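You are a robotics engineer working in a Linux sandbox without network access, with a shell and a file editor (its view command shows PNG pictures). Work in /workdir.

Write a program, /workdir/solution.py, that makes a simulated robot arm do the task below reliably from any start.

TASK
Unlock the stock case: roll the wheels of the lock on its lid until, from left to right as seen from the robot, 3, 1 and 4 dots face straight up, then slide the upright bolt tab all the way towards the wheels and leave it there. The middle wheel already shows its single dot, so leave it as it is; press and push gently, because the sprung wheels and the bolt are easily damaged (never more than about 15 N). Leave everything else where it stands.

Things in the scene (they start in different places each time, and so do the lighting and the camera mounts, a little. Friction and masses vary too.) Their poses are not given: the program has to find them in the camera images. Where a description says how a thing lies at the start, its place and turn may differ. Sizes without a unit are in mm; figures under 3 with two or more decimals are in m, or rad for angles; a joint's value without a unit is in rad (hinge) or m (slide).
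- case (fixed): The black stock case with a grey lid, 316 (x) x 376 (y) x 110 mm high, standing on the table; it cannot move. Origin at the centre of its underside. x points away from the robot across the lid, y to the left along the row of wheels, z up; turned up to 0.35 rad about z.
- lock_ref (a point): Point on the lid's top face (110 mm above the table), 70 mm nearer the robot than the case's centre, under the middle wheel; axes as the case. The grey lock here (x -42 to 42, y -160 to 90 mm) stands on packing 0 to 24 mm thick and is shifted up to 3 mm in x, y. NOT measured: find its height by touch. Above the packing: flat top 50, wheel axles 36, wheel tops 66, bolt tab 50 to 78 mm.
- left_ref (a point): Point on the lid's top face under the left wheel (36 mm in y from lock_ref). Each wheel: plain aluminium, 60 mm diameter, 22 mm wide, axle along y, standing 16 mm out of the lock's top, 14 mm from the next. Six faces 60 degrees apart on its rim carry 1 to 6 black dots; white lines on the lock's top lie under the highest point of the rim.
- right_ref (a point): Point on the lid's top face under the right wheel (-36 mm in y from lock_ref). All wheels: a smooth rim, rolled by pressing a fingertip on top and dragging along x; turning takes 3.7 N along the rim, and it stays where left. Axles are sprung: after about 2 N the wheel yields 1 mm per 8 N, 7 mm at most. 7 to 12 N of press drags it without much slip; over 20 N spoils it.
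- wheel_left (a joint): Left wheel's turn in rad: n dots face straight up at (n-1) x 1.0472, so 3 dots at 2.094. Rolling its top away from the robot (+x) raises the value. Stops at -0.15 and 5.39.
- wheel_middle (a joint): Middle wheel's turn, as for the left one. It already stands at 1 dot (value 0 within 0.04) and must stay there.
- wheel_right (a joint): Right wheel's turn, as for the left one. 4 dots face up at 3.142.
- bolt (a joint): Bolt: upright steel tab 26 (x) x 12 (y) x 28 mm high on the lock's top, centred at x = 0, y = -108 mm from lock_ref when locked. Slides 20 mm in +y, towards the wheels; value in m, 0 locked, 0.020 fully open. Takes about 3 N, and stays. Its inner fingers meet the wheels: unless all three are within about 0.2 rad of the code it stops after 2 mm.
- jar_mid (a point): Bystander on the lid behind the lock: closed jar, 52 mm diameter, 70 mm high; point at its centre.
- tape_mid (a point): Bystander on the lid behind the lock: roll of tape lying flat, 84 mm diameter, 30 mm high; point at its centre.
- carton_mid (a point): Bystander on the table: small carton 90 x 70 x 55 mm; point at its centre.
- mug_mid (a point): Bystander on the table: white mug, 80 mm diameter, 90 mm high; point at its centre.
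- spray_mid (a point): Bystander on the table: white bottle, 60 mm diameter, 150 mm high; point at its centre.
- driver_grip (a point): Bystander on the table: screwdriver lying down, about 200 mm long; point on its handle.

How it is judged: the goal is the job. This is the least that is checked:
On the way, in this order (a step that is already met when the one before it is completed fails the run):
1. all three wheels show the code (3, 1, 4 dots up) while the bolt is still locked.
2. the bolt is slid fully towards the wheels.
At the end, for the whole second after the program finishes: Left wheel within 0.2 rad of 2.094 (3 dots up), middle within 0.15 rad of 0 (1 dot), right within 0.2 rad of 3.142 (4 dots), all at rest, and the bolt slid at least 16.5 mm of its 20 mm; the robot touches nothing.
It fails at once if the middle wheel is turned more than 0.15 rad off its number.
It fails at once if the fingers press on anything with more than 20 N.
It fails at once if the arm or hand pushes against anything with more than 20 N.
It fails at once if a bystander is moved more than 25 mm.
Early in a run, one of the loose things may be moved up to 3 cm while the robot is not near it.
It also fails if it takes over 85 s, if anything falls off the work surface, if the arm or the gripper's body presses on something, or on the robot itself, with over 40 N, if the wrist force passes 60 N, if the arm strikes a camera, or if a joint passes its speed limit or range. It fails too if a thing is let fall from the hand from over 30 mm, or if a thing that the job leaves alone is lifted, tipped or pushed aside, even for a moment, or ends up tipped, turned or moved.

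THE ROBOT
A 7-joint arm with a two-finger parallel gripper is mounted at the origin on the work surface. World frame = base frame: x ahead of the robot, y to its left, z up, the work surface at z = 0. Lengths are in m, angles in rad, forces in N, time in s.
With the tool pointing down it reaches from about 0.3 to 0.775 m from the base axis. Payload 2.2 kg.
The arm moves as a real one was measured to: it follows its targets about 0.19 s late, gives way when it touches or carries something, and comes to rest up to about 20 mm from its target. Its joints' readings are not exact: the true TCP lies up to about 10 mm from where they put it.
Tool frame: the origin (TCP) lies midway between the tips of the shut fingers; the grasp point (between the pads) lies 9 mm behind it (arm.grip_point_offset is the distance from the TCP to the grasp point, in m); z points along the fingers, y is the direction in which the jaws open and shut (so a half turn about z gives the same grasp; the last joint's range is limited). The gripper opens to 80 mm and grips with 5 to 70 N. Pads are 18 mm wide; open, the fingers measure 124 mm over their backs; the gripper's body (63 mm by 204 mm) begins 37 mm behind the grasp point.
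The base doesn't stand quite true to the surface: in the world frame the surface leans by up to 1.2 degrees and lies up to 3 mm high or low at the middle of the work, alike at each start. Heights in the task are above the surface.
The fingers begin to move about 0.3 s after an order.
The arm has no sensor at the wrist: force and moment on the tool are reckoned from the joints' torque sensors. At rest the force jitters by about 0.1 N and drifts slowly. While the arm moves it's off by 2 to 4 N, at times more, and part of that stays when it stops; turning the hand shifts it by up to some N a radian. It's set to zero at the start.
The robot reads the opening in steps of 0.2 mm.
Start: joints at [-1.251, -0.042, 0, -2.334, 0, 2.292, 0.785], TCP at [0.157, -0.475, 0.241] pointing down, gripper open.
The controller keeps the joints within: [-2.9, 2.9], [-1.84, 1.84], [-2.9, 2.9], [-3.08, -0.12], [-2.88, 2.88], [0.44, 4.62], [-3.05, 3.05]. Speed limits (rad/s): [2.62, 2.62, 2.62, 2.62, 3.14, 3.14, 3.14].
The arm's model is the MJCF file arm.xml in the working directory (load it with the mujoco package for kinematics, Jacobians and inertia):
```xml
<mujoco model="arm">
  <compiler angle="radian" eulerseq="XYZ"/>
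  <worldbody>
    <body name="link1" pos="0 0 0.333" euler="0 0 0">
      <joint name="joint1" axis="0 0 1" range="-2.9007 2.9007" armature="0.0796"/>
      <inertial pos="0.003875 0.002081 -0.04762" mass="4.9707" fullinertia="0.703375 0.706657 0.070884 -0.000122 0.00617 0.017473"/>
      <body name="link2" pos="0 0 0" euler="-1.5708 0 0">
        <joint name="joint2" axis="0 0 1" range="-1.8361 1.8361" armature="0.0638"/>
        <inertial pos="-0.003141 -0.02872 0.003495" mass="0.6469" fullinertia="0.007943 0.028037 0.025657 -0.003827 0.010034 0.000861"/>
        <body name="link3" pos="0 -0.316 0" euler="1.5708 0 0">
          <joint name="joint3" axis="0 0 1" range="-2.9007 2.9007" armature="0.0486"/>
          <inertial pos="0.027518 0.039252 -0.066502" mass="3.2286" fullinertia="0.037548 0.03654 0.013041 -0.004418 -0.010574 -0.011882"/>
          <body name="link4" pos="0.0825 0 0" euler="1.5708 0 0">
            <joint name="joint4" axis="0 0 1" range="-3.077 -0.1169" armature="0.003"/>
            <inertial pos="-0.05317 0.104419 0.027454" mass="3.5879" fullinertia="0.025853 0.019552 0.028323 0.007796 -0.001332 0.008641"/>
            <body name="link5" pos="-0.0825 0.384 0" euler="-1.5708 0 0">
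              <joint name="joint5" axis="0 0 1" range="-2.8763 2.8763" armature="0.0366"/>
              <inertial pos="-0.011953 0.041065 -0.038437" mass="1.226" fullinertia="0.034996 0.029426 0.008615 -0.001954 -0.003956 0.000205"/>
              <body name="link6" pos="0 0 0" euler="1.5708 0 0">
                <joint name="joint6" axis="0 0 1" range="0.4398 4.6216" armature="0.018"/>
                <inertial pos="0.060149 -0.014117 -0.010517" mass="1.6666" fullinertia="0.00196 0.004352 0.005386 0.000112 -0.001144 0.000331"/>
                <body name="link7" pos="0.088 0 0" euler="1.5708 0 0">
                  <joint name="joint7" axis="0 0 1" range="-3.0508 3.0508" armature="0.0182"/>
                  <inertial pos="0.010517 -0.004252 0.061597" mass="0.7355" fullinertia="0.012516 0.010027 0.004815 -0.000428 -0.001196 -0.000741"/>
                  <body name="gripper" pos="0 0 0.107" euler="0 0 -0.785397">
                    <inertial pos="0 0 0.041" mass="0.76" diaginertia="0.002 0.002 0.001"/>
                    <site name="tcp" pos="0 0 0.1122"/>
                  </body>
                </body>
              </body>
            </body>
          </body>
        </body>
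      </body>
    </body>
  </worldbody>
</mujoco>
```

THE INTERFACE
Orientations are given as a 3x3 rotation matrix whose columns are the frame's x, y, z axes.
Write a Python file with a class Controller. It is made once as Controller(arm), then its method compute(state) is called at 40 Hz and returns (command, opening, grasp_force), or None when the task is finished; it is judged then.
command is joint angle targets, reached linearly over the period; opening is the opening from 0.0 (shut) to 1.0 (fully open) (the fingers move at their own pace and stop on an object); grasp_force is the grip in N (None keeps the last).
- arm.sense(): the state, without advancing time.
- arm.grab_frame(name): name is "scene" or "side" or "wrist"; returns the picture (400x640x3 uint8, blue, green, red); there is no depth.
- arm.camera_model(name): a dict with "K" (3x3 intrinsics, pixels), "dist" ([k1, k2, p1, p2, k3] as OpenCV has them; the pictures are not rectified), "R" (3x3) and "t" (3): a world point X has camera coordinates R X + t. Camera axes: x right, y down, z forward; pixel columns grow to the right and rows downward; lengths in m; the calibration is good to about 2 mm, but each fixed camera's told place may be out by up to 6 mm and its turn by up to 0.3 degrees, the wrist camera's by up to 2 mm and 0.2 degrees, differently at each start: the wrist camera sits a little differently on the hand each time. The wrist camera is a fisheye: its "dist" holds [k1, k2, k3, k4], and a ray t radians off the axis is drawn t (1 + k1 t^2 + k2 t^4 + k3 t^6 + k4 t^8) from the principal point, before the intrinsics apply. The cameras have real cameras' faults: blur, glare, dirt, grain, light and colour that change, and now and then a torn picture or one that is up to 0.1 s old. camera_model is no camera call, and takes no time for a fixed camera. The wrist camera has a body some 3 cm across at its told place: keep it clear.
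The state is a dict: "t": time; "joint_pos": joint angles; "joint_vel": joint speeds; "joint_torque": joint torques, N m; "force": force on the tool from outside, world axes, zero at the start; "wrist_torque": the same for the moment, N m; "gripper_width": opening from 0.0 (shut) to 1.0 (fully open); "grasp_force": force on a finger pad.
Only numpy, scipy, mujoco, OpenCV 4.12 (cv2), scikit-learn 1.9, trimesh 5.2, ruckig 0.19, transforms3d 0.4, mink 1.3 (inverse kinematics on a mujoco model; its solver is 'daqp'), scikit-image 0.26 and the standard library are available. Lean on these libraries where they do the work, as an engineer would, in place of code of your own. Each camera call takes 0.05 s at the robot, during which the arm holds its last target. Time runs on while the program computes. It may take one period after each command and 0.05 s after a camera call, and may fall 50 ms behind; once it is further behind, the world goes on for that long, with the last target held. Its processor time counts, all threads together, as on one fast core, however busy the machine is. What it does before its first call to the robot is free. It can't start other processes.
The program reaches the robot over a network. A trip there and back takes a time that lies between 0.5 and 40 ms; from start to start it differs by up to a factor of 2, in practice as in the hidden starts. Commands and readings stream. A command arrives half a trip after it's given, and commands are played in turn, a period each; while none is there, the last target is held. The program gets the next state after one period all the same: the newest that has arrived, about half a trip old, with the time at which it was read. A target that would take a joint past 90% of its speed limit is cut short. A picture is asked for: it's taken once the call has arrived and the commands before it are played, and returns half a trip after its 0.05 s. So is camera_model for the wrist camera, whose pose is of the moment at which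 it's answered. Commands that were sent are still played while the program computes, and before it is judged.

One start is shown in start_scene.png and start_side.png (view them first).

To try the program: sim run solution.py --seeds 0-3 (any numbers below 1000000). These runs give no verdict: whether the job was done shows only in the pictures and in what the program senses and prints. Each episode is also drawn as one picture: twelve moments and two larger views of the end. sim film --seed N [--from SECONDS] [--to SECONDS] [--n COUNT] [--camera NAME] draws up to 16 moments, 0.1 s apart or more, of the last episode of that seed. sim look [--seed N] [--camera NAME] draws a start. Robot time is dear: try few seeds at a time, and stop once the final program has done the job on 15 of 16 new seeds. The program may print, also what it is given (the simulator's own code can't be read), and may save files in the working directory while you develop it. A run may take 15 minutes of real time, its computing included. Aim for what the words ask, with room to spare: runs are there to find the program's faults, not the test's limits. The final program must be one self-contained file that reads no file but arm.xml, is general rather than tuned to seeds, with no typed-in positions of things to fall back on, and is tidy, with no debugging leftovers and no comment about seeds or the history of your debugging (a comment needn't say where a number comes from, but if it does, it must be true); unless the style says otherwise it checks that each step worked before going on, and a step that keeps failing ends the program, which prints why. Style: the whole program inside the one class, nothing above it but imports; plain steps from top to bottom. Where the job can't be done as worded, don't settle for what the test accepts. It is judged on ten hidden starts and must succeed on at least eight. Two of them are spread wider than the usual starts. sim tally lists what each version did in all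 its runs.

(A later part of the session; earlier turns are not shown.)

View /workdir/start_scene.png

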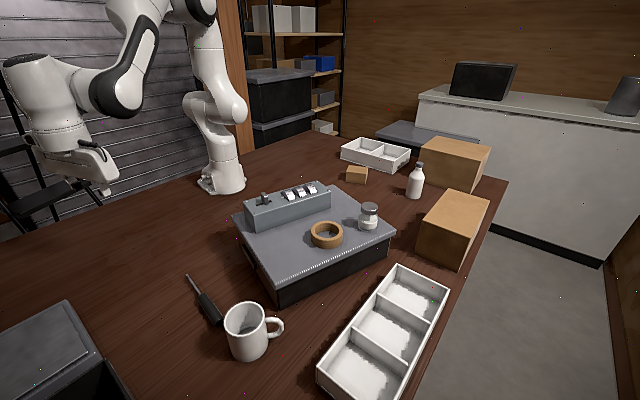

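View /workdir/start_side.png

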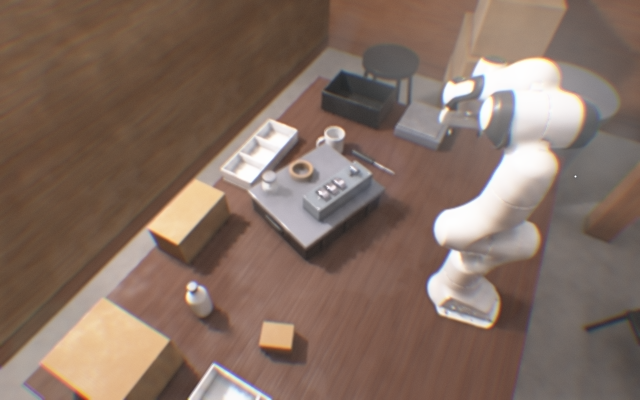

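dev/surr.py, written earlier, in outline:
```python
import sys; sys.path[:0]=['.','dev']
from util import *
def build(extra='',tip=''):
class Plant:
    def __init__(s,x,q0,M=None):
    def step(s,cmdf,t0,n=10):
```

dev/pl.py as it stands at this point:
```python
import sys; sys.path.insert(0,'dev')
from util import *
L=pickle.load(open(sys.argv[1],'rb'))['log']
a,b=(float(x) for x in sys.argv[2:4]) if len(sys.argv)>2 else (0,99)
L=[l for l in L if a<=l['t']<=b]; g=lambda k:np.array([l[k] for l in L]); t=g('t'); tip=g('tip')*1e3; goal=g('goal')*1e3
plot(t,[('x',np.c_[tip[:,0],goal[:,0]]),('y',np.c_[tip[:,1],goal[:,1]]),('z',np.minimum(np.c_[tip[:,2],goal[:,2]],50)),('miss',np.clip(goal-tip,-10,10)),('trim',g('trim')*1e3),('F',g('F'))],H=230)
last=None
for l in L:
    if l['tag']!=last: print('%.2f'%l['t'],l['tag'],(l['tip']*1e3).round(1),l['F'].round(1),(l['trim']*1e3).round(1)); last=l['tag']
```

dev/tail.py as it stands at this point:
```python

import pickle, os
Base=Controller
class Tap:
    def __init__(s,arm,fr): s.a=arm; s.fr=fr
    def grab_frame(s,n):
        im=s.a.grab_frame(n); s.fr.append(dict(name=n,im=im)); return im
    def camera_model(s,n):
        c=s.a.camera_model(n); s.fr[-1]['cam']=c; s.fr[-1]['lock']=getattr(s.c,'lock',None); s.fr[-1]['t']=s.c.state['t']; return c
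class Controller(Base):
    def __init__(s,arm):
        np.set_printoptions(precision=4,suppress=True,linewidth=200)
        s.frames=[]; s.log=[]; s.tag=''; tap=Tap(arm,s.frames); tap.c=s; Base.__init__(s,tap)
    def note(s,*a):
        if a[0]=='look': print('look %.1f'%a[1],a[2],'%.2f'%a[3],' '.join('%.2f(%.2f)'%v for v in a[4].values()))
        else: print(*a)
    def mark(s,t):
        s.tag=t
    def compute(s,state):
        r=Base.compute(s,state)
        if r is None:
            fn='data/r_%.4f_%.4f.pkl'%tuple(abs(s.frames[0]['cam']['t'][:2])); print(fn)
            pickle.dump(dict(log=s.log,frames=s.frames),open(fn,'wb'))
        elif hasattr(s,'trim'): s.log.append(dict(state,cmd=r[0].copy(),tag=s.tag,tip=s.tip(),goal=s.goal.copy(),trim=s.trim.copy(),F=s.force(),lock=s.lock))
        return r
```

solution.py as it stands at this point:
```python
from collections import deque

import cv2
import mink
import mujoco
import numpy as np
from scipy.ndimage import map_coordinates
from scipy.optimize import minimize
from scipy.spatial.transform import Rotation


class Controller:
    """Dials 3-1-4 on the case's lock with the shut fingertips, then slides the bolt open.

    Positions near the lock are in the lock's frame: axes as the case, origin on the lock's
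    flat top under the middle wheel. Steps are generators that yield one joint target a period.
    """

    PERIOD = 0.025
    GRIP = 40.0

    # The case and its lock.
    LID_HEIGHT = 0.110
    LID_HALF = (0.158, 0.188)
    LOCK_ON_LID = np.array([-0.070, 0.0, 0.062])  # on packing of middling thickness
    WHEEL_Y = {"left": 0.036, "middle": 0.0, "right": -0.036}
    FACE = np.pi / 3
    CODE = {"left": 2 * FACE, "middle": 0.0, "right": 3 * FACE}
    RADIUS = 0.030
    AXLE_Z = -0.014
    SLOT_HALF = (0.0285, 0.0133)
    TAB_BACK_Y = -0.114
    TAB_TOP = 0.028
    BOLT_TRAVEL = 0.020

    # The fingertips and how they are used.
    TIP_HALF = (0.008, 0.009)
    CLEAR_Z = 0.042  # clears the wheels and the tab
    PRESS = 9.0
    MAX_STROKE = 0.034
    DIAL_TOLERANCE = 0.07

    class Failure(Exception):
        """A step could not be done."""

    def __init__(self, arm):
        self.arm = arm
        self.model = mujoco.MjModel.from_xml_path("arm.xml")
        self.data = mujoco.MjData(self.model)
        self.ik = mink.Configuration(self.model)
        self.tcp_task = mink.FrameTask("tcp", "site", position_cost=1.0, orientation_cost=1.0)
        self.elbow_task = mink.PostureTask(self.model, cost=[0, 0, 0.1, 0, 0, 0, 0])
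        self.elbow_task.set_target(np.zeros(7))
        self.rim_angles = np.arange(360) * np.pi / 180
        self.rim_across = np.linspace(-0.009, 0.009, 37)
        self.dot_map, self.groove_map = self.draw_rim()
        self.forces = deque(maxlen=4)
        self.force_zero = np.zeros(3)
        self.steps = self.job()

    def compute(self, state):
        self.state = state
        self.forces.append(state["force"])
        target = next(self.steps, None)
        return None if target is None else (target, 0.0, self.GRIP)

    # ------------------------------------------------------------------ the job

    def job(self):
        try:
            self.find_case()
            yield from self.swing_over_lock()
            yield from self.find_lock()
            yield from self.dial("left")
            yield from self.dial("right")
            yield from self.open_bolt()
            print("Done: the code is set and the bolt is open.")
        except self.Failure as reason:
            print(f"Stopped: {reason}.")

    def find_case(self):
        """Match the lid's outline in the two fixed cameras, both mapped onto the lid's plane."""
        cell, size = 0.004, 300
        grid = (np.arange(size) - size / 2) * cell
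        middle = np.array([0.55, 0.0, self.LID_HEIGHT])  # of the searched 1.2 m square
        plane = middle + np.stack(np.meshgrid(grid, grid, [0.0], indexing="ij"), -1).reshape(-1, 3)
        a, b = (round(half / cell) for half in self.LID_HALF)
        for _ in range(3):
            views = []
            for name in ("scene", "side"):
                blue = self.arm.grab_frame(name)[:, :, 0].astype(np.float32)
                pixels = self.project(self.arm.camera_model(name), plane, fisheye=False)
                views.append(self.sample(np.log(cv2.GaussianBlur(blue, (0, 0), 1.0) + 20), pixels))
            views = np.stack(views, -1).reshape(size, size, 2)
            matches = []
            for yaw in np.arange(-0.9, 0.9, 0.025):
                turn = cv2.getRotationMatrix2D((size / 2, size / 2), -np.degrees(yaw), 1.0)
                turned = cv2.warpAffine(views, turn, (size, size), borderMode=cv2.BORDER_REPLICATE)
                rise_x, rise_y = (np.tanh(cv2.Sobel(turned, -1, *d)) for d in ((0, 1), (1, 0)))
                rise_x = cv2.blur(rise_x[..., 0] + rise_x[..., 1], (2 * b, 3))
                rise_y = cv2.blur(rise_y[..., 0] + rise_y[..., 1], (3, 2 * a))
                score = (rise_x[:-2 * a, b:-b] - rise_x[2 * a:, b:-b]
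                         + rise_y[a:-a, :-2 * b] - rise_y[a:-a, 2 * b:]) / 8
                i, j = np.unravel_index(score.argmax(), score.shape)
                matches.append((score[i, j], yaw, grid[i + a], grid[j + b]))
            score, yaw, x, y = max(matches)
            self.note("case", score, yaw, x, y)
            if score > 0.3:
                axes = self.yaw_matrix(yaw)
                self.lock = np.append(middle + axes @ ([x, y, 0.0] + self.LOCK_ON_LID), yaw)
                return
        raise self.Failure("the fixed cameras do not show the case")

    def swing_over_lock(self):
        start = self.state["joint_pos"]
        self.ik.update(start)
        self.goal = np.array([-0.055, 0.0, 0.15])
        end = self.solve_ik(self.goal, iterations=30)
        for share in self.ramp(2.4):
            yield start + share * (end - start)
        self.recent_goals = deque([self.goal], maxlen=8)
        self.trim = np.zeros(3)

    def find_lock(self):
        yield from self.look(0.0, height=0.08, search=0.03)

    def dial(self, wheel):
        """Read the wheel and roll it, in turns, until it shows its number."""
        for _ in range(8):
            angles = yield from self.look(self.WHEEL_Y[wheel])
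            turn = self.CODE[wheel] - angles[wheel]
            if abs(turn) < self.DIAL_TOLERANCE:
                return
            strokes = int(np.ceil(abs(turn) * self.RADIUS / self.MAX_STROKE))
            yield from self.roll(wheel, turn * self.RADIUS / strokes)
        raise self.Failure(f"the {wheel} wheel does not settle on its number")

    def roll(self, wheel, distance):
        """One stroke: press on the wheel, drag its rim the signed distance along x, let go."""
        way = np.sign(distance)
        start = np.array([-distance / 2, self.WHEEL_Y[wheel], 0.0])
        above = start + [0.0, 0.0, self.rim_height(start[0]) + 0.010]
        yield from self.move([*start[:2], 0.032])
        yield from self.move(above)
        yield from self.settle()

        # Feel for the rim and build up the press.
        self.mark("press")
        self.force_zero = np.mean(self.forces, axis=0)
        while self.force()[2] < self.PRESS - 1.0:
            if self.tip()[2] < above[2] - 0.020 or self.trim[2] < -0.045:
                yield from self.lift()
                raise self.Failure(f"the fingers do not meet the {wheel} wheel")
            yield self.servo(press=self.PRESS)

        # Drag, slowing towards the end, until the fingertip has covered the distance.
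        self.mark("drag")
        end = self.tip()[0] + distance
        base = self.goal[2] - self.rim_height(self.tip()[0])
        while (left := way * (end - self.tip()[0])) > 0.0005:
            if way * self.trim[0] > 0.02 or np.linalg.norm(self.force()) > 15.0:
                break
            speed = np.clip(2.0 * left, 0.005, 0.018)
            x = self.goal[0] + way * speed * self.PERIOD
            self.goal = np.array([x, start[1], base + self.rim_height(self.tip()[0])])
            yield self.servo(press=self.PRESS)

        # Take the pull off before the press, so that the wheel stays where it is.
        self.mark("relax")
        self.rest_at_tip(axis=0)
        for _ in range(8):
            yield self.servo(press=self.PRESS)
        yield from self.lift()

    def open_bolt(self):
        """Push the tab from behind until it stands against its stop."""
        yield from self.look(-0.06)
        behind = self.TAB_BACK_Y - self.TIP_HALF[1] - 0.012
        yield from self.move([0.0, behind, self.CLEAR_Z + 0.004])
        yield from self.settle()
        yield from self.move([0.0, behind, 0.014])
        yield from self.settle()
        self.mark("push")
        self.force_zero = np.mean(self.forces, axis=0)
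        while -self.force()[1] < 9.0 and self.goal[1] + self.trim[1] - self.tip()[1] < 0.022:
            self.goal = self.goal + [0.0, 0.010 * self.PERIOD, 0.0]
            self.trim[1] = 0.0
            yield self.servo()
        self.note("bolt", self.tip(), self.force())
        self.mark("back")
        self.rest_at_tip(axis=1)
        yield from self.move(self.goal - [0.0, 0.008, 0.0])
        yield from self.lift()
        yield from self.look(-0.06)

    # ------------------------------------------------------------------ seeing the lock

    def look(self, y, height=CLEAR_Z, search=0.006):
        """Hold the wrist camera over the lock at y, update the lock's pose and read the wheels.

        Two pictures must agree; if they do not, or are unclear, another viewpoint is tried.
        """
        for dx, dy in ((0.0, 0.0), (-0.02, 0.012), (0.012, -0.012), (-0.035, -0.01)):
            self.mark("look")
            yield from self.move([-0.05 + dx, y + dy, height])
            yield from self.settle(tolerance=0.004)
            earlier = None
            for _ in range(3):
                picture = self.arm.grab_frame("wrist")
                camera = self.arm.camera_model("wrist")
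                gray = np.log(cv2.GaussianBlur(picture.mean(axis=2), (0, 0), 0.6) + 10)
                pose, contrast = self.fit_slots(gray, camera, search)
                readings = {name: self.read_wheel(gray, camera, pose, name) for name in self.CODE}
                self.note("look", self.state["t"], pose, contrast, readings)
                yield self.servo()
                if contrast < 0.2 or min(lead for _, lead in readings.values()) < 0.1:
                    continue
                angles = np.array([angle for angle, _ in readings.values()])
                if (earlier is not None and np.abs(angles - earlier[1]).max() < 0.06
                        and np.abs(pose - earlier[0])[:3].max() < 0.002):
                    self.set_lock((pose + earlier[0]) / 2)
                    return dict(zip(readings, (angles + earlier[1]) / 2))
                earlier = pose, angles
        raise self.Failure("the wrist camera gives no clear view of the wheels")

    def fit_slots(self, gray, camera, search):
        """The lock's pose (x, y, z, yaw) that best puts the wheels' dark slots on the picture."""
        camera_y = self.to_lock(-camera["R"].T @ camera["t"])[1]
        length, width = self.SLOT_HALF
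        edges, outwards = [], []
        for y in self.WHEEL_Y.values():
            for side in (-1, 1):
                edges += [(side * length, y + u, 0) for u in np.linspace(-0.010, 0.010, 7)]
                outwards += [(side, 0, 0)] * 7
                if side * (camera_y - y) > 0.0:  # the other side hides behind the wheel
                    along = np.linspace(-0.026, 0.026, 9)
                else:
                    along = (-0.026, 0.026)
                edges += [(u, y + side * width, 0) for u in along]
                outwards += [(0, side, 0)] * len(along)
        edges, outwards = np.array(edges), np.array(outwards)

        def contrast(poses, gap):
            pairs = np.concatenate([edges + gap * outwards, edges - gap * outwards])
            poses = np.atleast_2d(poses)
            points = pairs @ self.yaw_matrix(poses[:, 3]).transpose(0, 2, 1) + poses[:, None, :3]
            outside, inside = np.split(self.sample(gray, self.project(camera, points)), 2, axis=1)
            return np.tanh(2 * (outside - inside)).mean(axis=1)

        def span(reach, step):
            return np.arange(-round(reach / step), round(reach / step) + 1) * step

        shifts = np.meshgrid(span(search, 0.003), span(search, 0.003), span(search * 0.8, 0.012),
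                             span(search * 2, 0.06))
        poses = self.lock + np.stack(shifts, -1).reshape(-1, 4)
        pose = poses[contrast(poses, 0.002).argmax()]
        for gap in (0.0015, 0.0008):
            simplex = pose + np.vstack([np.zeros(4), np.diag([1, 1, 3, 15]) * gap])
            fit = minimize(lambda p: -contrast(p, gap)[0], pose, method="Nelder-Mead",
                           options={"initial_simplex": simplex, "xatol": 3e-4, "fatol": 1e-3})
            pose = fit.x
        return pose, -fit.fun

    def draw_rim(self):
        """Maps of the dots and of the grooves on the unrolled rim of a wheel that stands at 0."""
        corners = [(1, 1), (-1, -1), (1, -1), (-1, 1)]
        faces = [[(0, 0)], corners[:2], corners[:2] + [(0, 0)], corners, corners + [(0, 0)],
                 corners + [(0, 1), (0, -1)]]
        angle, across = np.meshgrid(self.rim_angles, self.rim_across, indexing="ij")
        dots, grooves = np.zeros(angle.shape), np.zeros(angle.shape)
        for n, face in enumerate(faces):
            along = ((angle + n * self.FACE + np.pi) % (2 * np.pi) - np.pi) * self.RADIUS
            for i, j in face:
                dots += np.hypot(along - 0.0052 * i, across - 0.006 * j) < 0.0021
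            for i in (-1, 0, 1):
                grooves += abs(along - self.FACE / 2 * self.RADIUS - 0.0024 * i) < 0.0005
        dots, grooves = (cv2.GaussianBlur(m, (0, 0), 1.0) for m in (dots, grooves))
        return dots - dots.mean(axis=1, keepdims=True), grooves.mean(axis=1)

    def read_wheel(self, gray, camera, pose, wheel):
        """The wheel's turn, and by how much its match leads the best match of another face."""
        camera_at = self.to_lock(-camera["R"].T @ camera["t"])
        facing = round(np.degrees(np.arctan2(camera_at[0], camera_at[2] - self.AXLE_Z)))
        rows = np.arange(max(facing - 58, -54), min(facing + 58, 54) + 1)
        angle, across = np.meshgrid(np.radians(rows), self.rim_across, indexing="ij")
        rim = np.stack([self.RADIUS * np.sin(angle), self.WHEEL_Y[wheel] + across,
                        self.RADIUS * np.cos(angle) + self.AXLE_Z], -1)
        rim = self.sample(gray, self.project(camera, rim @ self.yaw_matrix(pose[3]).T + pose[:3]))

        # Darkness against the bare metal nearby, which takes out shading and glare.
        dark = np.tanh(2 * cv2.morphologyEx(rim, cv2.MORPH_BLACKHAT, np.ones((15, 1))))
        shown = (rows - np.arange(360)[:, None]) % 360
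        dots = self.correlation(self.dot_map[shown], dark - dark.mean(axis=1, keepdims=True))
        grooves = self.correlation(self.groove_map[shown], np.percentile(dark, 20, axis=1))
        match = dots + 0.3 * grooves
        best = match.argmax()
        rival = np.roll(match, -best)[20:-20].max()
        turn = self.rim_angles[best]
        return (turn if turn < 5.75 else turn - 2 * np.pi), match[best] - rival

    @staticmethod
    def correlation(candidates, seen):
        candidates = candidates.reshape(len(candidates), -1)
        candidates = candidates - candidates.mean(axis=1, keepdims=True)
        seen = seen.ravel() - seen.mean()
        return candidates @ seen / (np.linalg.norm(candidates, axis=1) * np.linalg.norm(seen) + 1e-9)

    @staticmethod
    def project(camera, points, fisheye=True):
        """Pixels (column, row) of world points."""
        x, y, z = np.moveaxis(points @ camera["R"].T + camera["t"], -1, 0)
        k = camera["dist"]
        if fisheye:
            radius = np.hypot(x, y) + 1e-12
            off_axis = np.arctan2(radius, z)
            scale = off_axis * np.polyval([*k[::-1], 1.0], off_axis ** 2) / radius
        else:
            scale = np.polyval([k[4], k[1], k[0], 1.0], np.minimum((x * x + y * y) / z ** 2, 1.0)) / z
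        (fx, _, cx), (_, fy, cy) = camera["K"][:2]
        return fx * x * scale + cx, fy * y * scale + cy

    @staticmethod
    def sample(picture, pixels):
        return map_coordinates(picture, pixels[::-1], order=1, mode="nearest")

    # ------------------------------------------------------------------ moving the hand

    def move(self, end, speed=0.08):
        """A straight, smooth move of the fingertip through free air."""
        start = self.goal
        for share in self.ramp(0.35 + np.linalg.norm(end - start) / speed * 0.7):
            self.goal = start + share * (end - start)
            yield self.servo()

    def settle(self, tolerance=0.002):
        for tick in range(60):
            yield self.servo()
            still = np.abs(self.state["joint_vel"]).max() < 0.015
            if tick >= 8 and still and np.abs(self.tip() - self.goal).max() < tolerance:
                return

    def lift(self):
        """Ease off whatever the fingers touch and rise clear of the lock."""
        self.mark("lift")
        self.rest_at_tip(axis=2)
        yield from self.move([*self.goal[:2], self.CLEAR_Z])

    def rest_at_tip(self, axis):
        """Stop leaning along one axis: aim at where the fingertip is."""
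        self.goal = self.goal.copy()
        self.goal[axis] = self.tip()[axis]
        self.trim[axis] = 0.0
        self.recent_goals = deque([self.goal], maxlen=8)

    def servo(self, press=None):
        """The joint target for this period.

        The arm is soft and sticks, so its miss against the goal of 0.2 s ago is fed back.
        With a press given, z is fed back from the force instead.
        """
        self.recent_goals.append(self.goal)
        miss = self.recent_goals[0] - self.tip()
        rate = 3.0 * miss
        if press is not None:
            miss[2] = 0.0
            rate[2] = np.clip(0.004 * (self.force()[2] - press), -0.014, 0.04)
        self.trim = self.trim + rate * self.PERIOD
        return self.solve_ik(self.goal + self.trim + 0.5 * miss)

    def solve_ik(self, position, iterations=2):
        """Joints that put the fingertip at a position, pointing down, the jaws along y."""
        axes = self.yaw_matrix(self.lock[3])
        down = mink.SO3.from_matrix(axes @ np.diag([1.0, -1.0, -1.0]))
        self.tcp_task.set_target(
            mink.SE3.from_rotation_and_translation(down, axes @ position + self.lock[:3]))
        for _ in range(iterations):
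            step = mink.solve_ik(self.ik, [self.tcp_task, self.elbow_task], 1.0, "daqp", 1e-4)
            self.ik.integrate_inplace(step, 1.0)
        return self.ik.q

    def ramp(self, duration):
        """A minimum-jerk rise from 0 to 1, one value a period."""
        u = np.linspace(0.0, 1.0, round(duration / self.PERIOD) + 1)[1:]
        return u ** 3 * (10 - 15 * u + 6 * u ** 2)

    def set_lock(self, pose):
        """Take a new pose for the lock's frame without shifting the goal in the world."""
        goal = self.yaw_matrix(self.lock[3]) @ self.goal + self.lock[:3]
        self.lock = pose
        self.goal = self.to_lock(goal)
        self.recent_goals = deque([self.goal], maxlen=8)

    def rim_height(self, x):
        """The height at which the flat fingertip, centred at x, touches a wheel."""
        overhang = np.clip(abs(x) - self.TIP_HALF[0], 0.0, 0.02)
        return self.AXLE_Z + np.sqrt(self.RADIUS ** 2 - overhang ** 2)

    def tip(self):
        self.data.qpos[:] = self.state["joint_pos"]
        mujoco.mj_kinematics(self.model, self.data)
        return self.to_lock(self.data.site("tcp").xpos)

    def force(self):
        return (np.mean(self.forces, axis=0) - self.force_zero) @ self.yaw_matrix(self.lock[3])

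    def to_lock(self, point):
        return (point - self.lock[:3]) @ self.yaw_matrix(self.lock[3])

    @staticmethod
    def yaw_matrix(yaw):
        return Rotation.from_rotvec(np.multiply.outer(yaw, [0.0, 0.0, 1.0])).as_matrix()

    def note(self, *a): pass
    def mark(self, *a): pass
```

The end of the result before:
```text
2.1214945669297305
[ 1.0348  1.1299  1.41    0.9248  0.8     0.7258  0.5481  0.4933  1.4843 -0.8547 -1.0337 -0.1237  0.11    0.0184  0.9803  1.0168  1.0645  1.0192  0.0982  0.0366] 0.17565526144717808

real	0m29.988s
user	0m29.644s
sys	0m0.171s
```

```bash
cd /workdir; python - <<'E'
s=open('solution.py').read()
def between(a,b,new):
    global s
    i=s.index(a); j=s.index(b,i); s=s[:i]+new+s[j:]
between('    # The fingertips and how','    class Failure','''    # The fingertips and how they are used.
    TIP_HALF_LENGTH = 0.008  # of the flat end, along x
    FINGER_HALF_THICKNESS = 0.015  # along y, where the shut fingers meet the tab's top edge
    CLEAR_Z = 0.042  # clears the wheels and the tab
    PRESS = 8.5
    FORCE_LIMIT = 13.5
    MAX_STROKE = 0.035
    DIAL_TOLERANCE = 0.08

    # The arm's springs (in the joints and at the TCP) and joint friction, fitted to its motion.
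    JOINT_STIFFNESS = np.diag([40.0, 30.0, 50.0, 25.0, 35.0, 25.0, 10.0])
    TCP_STIFFNESS = np.diag([400.0, 400.0, 400.0, 15.0, 15.0, 15.0])
    JOINT_FRICTION = np.array([1.0, 1.1, 1.4, 0.9, 0.8, 0.7, 0.5])
    LAG_PERIODS = 9

''')
between('    def job(self)','    def find_case','''    def job(self):
        try:
            self.find_case()
            yield from self.swing_over_lock()
            angles = yield from self.look(0.0, height=0.07, search=0.03)
            for _ in range(3):
                for wheel in ("left", "right"):
                    angles = yield from self.dial(wheel, angles)
                yield from self.push_bolt()
                angles = yield from self.look(-0.06)
                if self.bolt_travel() > self.BOLT_TRAVEL - 0.0025:
                    print("Done: the code is set and the bolt is open.")
                    return
            raise self.Failure("the bolt does not slide open")
        except self.Failure as reason:
            print(f"Stopped: {reason}.")

''')
between('    def swing_over_lock','    # ------------------------------------------------------------------ seeing','''    def swing_over_lock(self):
        start = self.state["joint_pos"]
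        self.ik.update(start)
        self.aim_at([-0.05, 0.0, 0.14])
        end = self.solve_ik(self.goal, iterations=30)
        for share in self.ramp(2.2):
            yield start + share * (end - start)

    def dial(self, wheel, angles):
        """Roll the wheel and read it again, until it shows its number. Returns the last reading."""
        for _ in range(6):
            distance = (self.CODE[wheel] - angles[wheel]) * self.RADIUS
            if abs(distance) < self.DIAL_TOLERANCE * self.RADIUS:
                return angles
            strokes = int(np.ceil(abs(distance) / self.MAX_STROKE))
            for _ in range(strokes):
                yield from self.roll(wheel, distance / strokes)
            angles = yield from self.look(self.WHEEL_Y[wheel] / 2)
        raise self.Failure(f"the {wheel} wheel does not settle on its number")

    def roll(self, wheel, distance):
        """One stroke: press on the wheel, drag its rim the signed distance along x, let go."""
        way = np.sign(distance)
        x, y = -distance / 2, self.WHEEL_Y[wheel]
        self.mark("approach")
        yield from self.move([x, y, 0.028])
        yield from self.settle()
        if np.abs(self.tip() - self.goal)[:2].max() > 0.005:
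            raise self.Failure(f"the fingers cannot be placed over the {wheel} wheel")

        # Find the rim's height by touch.
        self.mark("touch")
        self.force_zero = np.mean(self.forces, axis=0)
        while self.force()[2] < 2.5 or self.tip()[2] - self.goal[2] < 0.004:
            if self.goal[2] < -0.004:
                yield from self.lift()
                raise self.Failure(f"the fingers do not meet the {wheel} wheel")
            yield self.creep([0.0, 0.0, -0.012], hold=(1, 1, 0))
        offset = self.tip()[2] - self.rim_height(self.tip()[0])

        # Build up the press.
        self.mark("press")
        self.aim_at(self.tip())
        self.push[2] = -3.0
        for _ in range(60):
            if self.force()[2] > self.PRESS - 1.0:
                break
            yield self.press([0.0, 0.0, 0.0])

        # Drag, slowing towards the end, until the fingertip has covered the distance.
        self.mark("drag")
        end = self.tip()[0] + distance
        while (to_go := way * (end - self.tip()[0])) > 0.0007:
            lead = way * (self.goal[0] - self.tip()[0])
            if lead > 0.02 or np.linalg.norm(self.force()) > self.FORCE_LIMIT:
                break
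            self.push[0] = way * min(abs(self.push[0]) + 8.0 * self.PERIOD, 3.0)
            speed = way * np.clip(2.0 * to_go, 0.005, 0.018)
            rise = offset + self.rim_height(self.tip()[0]) - self.goal[2]
            yield self.press([speed, 0.0, 4.0 * rise])

        # Take the pull off before the press, so that the wheel stays where it is.
        self.mark("relax")
        self.aim_at([self.tip()[0], *self.goal[1:]])
        self.push[0] = 0.0
        self.slip[:] = 0.0
        for _ in range(6):
            yield self.press([0.0, 0.0, 0.0])
        yield from self.lift(0.030)

    def push_bolt(self):
        """Push the tab from behind until it stands against a stop."""
        behind = self.TAB_BACK_Y - self.FINGER_HALF_THICKNESS - 0.010
        self.mark("behind")
        yield from self.lift(self.CLEAR_Z + 0.004)
        yield from self.move([0.0, behind, self.CLEAR_Z + 0.004])
        yield from self.settle()
        if np.abs(self.tip() - self.goal)[:2].max() > 0.005:
            raise self.Failure("the fingers cannot be placed behind the tab")
        yield from self.move([0.0, behind, 0.015], speed=0.04)
        yield from self.settle()

        self.mark("push")
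        self.force_zero = np.mean(self.forces, axis=0)
        places = deque([self.tip()[1]], maxlen=10)
        while self.goal[1] - places[-1] < 0.018:
            stalled = places[-1] - places[0] < 0.0006
            if -self.force()[1] > (7.0 if stalled else 10.5):
                break
            yield self.creep([0.0, 0.011, 0.0], hold=(1, 0, 1))
            places.append(self.tip()[1])
        self.note("bolt", self.tip(), self.force())

        self.mark("back")
        self.aim_at(self.tip())
        yield from self.move(self.goal - [0.0, 0.008, 0.0])
        yield from self.lift(self.CLEAR_Z + 0.004)

''')
between('    def look(self','    def fit_slots','''    def look(self, y, height=CLEAR_Z, search=0.006):
        """Hold the wrist camera over the lock at y, update the lock's pose and read the wheels.

        Two pictures must agree; if they do not, or are unclear, another viewpoint is tried.
        """
        for dx, dy in ((0.0, 0.0), (-0.02, 0.012), (0.012, -0.012), (-0.035, -0.01)):
            self.mark("look")
            yield from self.move([-0.05 + dx, y + dy, height])
            yield from self.settle(tolerance=0.006)
            earlier = None
            for _ in range(3):
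                picture = self.arm.grab_frame("wrist")
                camera = self.arm.camera_model("wrist")
                gray = np.log(cv2.GaussianBlur(picture.mean(axis=2), (0, 0), 0.6) + 10)
                pose, contrast = self.fit_slots(gray, camera, search)
                angles, leads = np.transpose(
                    [self.read_wheel(gray, camera, pose, wheel) for wheel in self.CODE])
                self.note("look", self.state["t"], pose, contrast, angles, leads)
                yield self.target
                if contrast < 0.2 or leads.min() < 0.08 or abs(angles[1]) > 0.2:
                    continue
                if (earlier is not None and np.abs(angles - earlier[1]).max() < 0.06
                        and np.abs(pose - earlier[0])[:3].max() < 0.002):
                    self.set_lock((pose + earlier[0]) / 2)
                    self.view = gray, camera
                    return dict(zip(self.CODE, (angles + earlier[1]) / 2))
                earlier = pose, angles
        raise self.Failure("the wrist camera gives no clear view of the wheels")

    def bolt_travel(self):
        """How far the bolt is slid in the last view, from how much of its dark slot lies bare."""
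        gray, camera = self.view
        ys = np.arange(-0.127, -0.085, 0.0005)
        xs = [-0.011, -0.009, -0.003, 0.0, 0.003, 0.009, 0.011]
        strip = np.stack(np.meshgrid(xs, ys, [0.0]), -1)[:, :, 0]
        strip = self.sample(gray, self.project(camera, self.to_world(strip)))
        beside = np.minimum(strip[:, :2].mean(axis=1), strip[:, 5:].mean(axis=1))
        darkness = beside - strip[:, 2:5].mean(axis=1)
        bare_to = ys[np.cumsum(darkness - max(0.5 * darkness.max(), 0.1)).argmax()]

        # Seen from the wheels' side, it is the tab's top edge that hides the rest of the slot.
        _, camera_y, camera_z = self.to_lock(-camera["R"].T @ camera["t"])
        back = bare_to + max(camera_y - bare_to, 0.0) * self.TAB_TOP / camera_z
        self.note("travel", back - self.TAB_BACK_Y, darkness.max())
        return back - self.TAB_BACK_Y

''')
between('    def move(self','    def solve_ik','''    def move(self, end, speed=0.10):
        """A straight, smooth move of the fingertip through free air."""
        start = self.goal
        for share in self.ramp(0.4 + np.linalg.norm(end - start) / speed):
            self.goal = start + share * (end - start)
            yield self.servo()

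    def settle(self, tolerance=0.002):
        """Wait, up to 1.5 s, until the fingertip rests near its goal."""
        for tick in range(60):
            yield self.servo()
            still = np.abs(self.state["joint_vel"]).max() < 0.015
            if tick >= 8 and still and np.abs(self.tip() - self.goal).max() < tolerance:
                return

    def lift(self, height=CLEAR_Z):
        """Ease off whatever the fingers touch and rise straight up."""
        self.mark("lift")
        self.push[:] = 0.0
        self.aim_at(self.tip())
        yield from self.move([*self.goal[:2], height])

    def press(self, velocity):
        """One period of moving along the rim with the press held by force feedback."""
        self.push[2] += np.clip(2.5 * (self.force()[2] - self.PRESS), -9.0, 25.0) * self.PERIOD
        self.push[2] = max(self.push[2], -14.0)
        return self.creep(velocity, hold=(0, 0, 0))

    def creep(self, velocity, hold):
        self.goal = self.goal + np.multiply(velocity, self.PERIOD)
        return self.servo(hold)

    def servo(self, hold=(1, 1, 1)):
        """The joint target that takes the fingertip to the goal and makes it exert self.push.

        The arm is soft and its joints stick. The target is therefore set off by as much as its
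        springs need to give the push and to beat the friction; what miss remains is integrated
        away along the held axes.
        """
        self.recent_goals.append(self.goal)
        miss = np.clip(self.recent_goals[0] - self.tip(), -0.003, 0.003) * hold
        self.trim += 3.0 * miss * self.PERIOD
        before = self.ik.q
        joints = self.solve_ik(self.goal + self.trim + 0.5 * miss)
        self.slip = np.clip(self.slip + (joints - before) / 0.002, -1.0, 1.0)

        jacobian = np.zeros((6, 7))
        mujoco.mj_jacSite(self.model, self.ik.data, jacobian[:3], jacobian[3:], 0)
        stiffness = self.JOINT_STIFFNESS + jacobian.T @ self.TCP_STIFFNESS @ jacobian
        torque = jacobian[:3].T @ self.yaw_matrix(self.lock[3]) @ self.push
        torque += 0.7 * self.JOINT_FRICTION * self.slip
        self.target = joints + np.linalg.solve(stiffness, torque)
        return self.target

    def aim_at(self, goal):
        self.goal = np.array(goal, dtype=float)
        self.recent_goals = deque([self.goal], maxlen=self.LAG_PERIODS + 1)

''')
between('    def set_lock','    def rim_height','''    def set_lock(self, pose):
        """Take a new pose for the lock's frame without shifting the goal in the world."""
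        goal = self.to_world(self.goal)
        self.lock = pose
        self.aim_at(self.to_lock(goal))

''')
s=s.replace("self.TIP_HALF[0]","self.TIP_HALF_LENGTH")
s=s.replace('''    @staticmethod
    def yaw_matrix''','''    def to_world(self, point):
        return point @ self.yaw_matrix(self.lock[3]).T + self.lock[:3]

    @staticmethod
    def yaw_matrix''')
s=s.replace('''        self.steps = self.job()''','''        self.push = np.zeros(3)  # the force that the fingertip is to exert
        self.trim = np.zeros(3)  # the integrated miss of the fingertip
        self.slip = np.zeros(7)  # the way each joint last moved, from -1 to 1
        self.steps = self.job()''')
open('solution.py','w').write(s)
t=open('dev/tail.py').read()
t=t.replace("' '.join('%.2f(%.2f)'%v for v in a[4].values())","a[4].round(2),a[5].round(2)").replace("hasattr(s,'trim')","hasattr(s,'target')").replace("trim=s.trim.copy()","trim=s.trim.copy(),push=s.push.copy()")
open('dev/tail.py','w').write(t)
E
cat > dev/mock.py <<'E'
import sys; sys.path[:0]=['.','dev']
from surr import *
import solution
def run(C=solution.Controller,a0=(0.95,3.5),lock=(0.49,0.03,0.18,-0.2),mu=0.8,fs=1,delay=0,err=(0,0,0),seed=0,save=False,noise=1):
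    rng=np.random.default_rng(seed); lock=np.array(lock)
    w=''.join(f'<body pos="0 {y} -0.014"><joint name="s{n}" type="slide" axis="0 0 1" stiffness="8000" damping="30" springref="0" armature="0.2"/><joint name="{n}" axis="0 1 0" frictionloss="0.111" armature="0.0005" damping="0.003"/><geom type="cylinder" size="0.03 0.011" euler="1.5708 0 0" mass="0.1" friction="{mu}" contype="0" solref="0.006 1"/></body>' for n,y in (('left',.036),('right',-.036)))
    w+='<body pos="0 -0.108 0.014"><joint name="bolt" type="slide" axis="0 1 0" range="0 0.02" frictionloss="3" armature="0.3" solreflimit="0.006 1"/><geom type="box" size="0.013 0.012 0.014" pos="0 0 0" contype="0" friction="0.5" mass="0.1" solref="0.006 1"/></body>'
    M=build(f'<body pos="{lock[0]} {lock[1]} {lock[2]}" euler="0 0 {lock[3]}">{w}</body>',f'<geom name="tip" type="box" size="0.008 0.009 0.02" pos="0 0 0.0922" friction="{mu}" conaffinity="0" solref="0.006 1"/>')
    x=np.load('dev/x.npy'); x[:7]*=fs; x[18]+=delay
    P=Plant(x,[-1.251,-0.042,0,-2.334,0,2.292,0.785],M); d=P.d
    d.joint('left').qpos=a0[0]; d.joint('right').qpos=a0[1]
    class K(C):
        tag=''
        def mark(s,t): s.tag=t
        def find_case(s): s.lock=lock+np.r_[err,0]
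        def look(s,y,height=0.042,search=0):
            s.mark('look'); yield from s.move([-0.05,y,height]); yield from s.settle(tolerance=0.006)
            for _ in range(8): yield s.target
            a=dict(left=d.joint('left').qpos[0],right=d.joint('right').qpos[0]); reads.append((a['left'],a['right'])); return a
        def bolt_travel(s): return d.joint('bolt').qpos[0]
    reads=[]; c=K(None); T=[-1]; Cm=[d.qpos[P.i].copy()]; t=0; log=[]; nz=np.zeros(3); f6=np.zeros(6); pk={}
    while t<100:
        F=np.zeros(3)
        for k in range(d.ncon):
            mujoco.mj_contactForce(M,d,k,f6); F+=d.contact[k].frame.reshape(3,3).T@f6[:3]*(1 if d.contact[k].geom2==M.geom('tip').id else -1)
        nz=0.8*nz+rng.normal(size=3)*(0.03+min(0.5,3*np.abs(d.qvel[P.i]).max()))*noise
        st=dict(t=t,joint_pos=d.qpos[P.i].copy(),joint_vel=d.qvel[P.i].copy(),force=F+nz)
        r=c.compute(st)
        if r is None: break
        pk[c.tag]=max(pk.get(c.tag,0),np.linalg.norm(F))
        if hasattr(c,'target'): log.append(dict(st,tag=c.tag,tip=c.tip(),goal=c.goal.copy(),trim=c.trim.copy(),F=F@c.yaw_matrix(lock[3]),push=c.push.copy()))
        T.append(t); Cm.append(r[0].copy()); tt=np.array(T[-12:]); cc=np.array(Cm[-12:])
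        P.step(lambda u:np.stack([np.interp(u,tt,cc[:,j]) for j in range(7)],1),t); t+=.025
    print('t %.1f'%t,{k:round(float(v),1) for k,v in pk.items() if v>0},np.round(reads,2).tolist())
    if save: pickle.dump(dict(log=log),open('data/mock.pkl','wb'))
if __name__=='__main__': run(save=True)
E
export OMP_NUM_THREADS=1; time python dev/mock.py; python dev/pl.py data/mock.pkl
```

View /workdir/pics/t.png

```text
Done: the code is set and the bolt is open.
t 48.9 {'touch': 3.5, 'press': 7.9, 'drag': 14.5, 'relax': 14.6, 'lift': 12.4, 'push': 7.3, 'back': 7.9} [[0.95, 3.5], [0.94, 3.5], [0.92, 3.5], [2.12, 3.5], [2.12, 3.17], [2.12, 3.17]]
2.20 look [-39.4  -0.3 133.3] [0. 0. 0.] [-0.2  0.   0.2]
3.72 approach [-50.5  -0.5  68.8] [0. 0. 0.] [ 0.5 -0.6  6.1]
5.63 touch [-16.2  36.2  27.8] [0. 0. 0.] [ 0.1 -0.5  6. ]
7.18 press [-17.3  36.   14.2] [-1.5 -0.5  3.2] [ 1.1 -0.   6. ]
8.45 drag [-17.6  35.9  13.5] [-0.3  0.   7.8] [ 1.1 -0.   6. ]
8.73 relax [-17.8  35.9  12.7] [-5.3  0.7 13.4] [ 1.1 -0.   6. ]
8.88 lift [-17.7  35.9  12.9] [-2.6 -0.8 12.1] [ 1.1 -0.   6. ]
9.45 look [-15.7  36.6  22.8] [0. 0. 0.] [ 0.2 -0.3  6.6]
10.73 approach [-52.9  16.8  42.1] [0. 0. 0.] [-3.6 -3.4  6.1]
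12.43 touch [-16.8  36.2  27.5] [0. 0. 0.] [-0.6 -0.5  5.9]
14.00 press [-17.7  35.9  14.1] [-1.5 -0.5  3.1] [1.  0.2 5.9]
15.08 drag [-18.2  35.9  13.4] [-3.   0.7 10.6] [1.  0.2 5.9]
15.38 relax [-18.4  35.9  12.6] [-5.7  0.7 12.5] [1.  0.2 5.9]
15.53 lift [-18.4  35.9  12.8] [-2.4 -0.8 11.3] [1.  0.2 5.9]
16.10 look [-16.4  36.5  22.7] [0. 0. 0.] [ 0.1 -0.1  6.6]
17.35 approach [-53.   16.8  42.1] [0. 0. 0.] [-3.7 -3.3  6.1]
19.12 touch [-8.2 36.1 27.5] [0. 0. 0.] [-0.7 -0.7  5.9]
20.55 press [-8.4 36.1 15.7] [-1.2 -0.5  3. ] [ 1.  -0.1  5.9]
21.80 drag [-8.6 36.1 15.1] [0.3 0.3 7.4] [ 1.  -0.1  5.9]
23.15 relax [ 8.5 36.1 14.9] [-3.6  0.   8.4] [ 1.  -0.1  5.9]
23.30 lift [ 9.3 36.1 14.9] [-0.1  0.   8.2] [ 1.  -0.1  5.9]
23.85 approach [11.  36.4 23.3] [0. 0. 0.] [-0.1 -0.2  6.6]
24.70 touch [-9.4 35.8 29.2] [0. 0. 0.] [-1.8 -0.8  6.4]
26.17 press [-8.9 35.9 15.6] [-1.4 -0.6  3.2] [0.8 0.5 6.4]
27.52 drag [-9.1 35.9 15.1] [0.4 0.3 7.8] [0.8 0.5 6.4]
28.90 relax [ 8.  35.9 14.9] [-3.7 -0.   8.8] [0.8 0.5 6.4]
29.05 lift [ 8.7 35.9 14.9] [-0.2 -0.2  8.6] [0.8 0.5 6.4]
29.60 look [10.4 36.3 23.7] [0. 0. 0.] [-0.3  0.3  6.9]
31.05 approach [-52.9  16.9  42.2] [0. 0. 0.] [-4.1 -1.3  5.8]
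32.45 touch [  6.7 -35.   27.2] [0. 0. 0.] [3.3 0.2 5.3]
33.87 press [  5.5 -35.8  15.7] [-1.1 -0.1  2.8] [1.  0.9 5.3]
35.12 drag [  5.4 -35.8  15. ] [0.6 0.1 7.9] [1.  0.9 5.3]
36.35 relax [ -4.8 -35.8  14.9] [ 3.6 -0.8  8.7] [1.  0.9 5.3]
36.50 lift [ -5.3 -35.8  14.9] [-1.2  0.8  9. ] [1.  0.9 5.3]
37.05 look [ -3.7 -35.9  22.8] [0. 0. 0.] [-0.2  1.   6.4]
38.37 lift [-52.8 -18.9  42.2] [0. 0. 0.] [-4.6 -1.3  6.1]
42.15 push [   0.2 -139.5   15. ] [0. 0. 0.] [1.1 0.3 5. ]
46.15 back [   0.2 -108.8   14.8] [ 1.2 -7.3 -1.1] [-2.   0.3  6.7]
46.62 lift [  -0.3 -112.    15.3] [0. 0. 0.] [-1.8 -0.1  6.2]
47.32 look [   0.1 -111.5   41.1] [0. 0. 0.] [-1.9  0.5  7.7]

real	0m2.546s
user	0m2.371s
sys	0m0.110s
```

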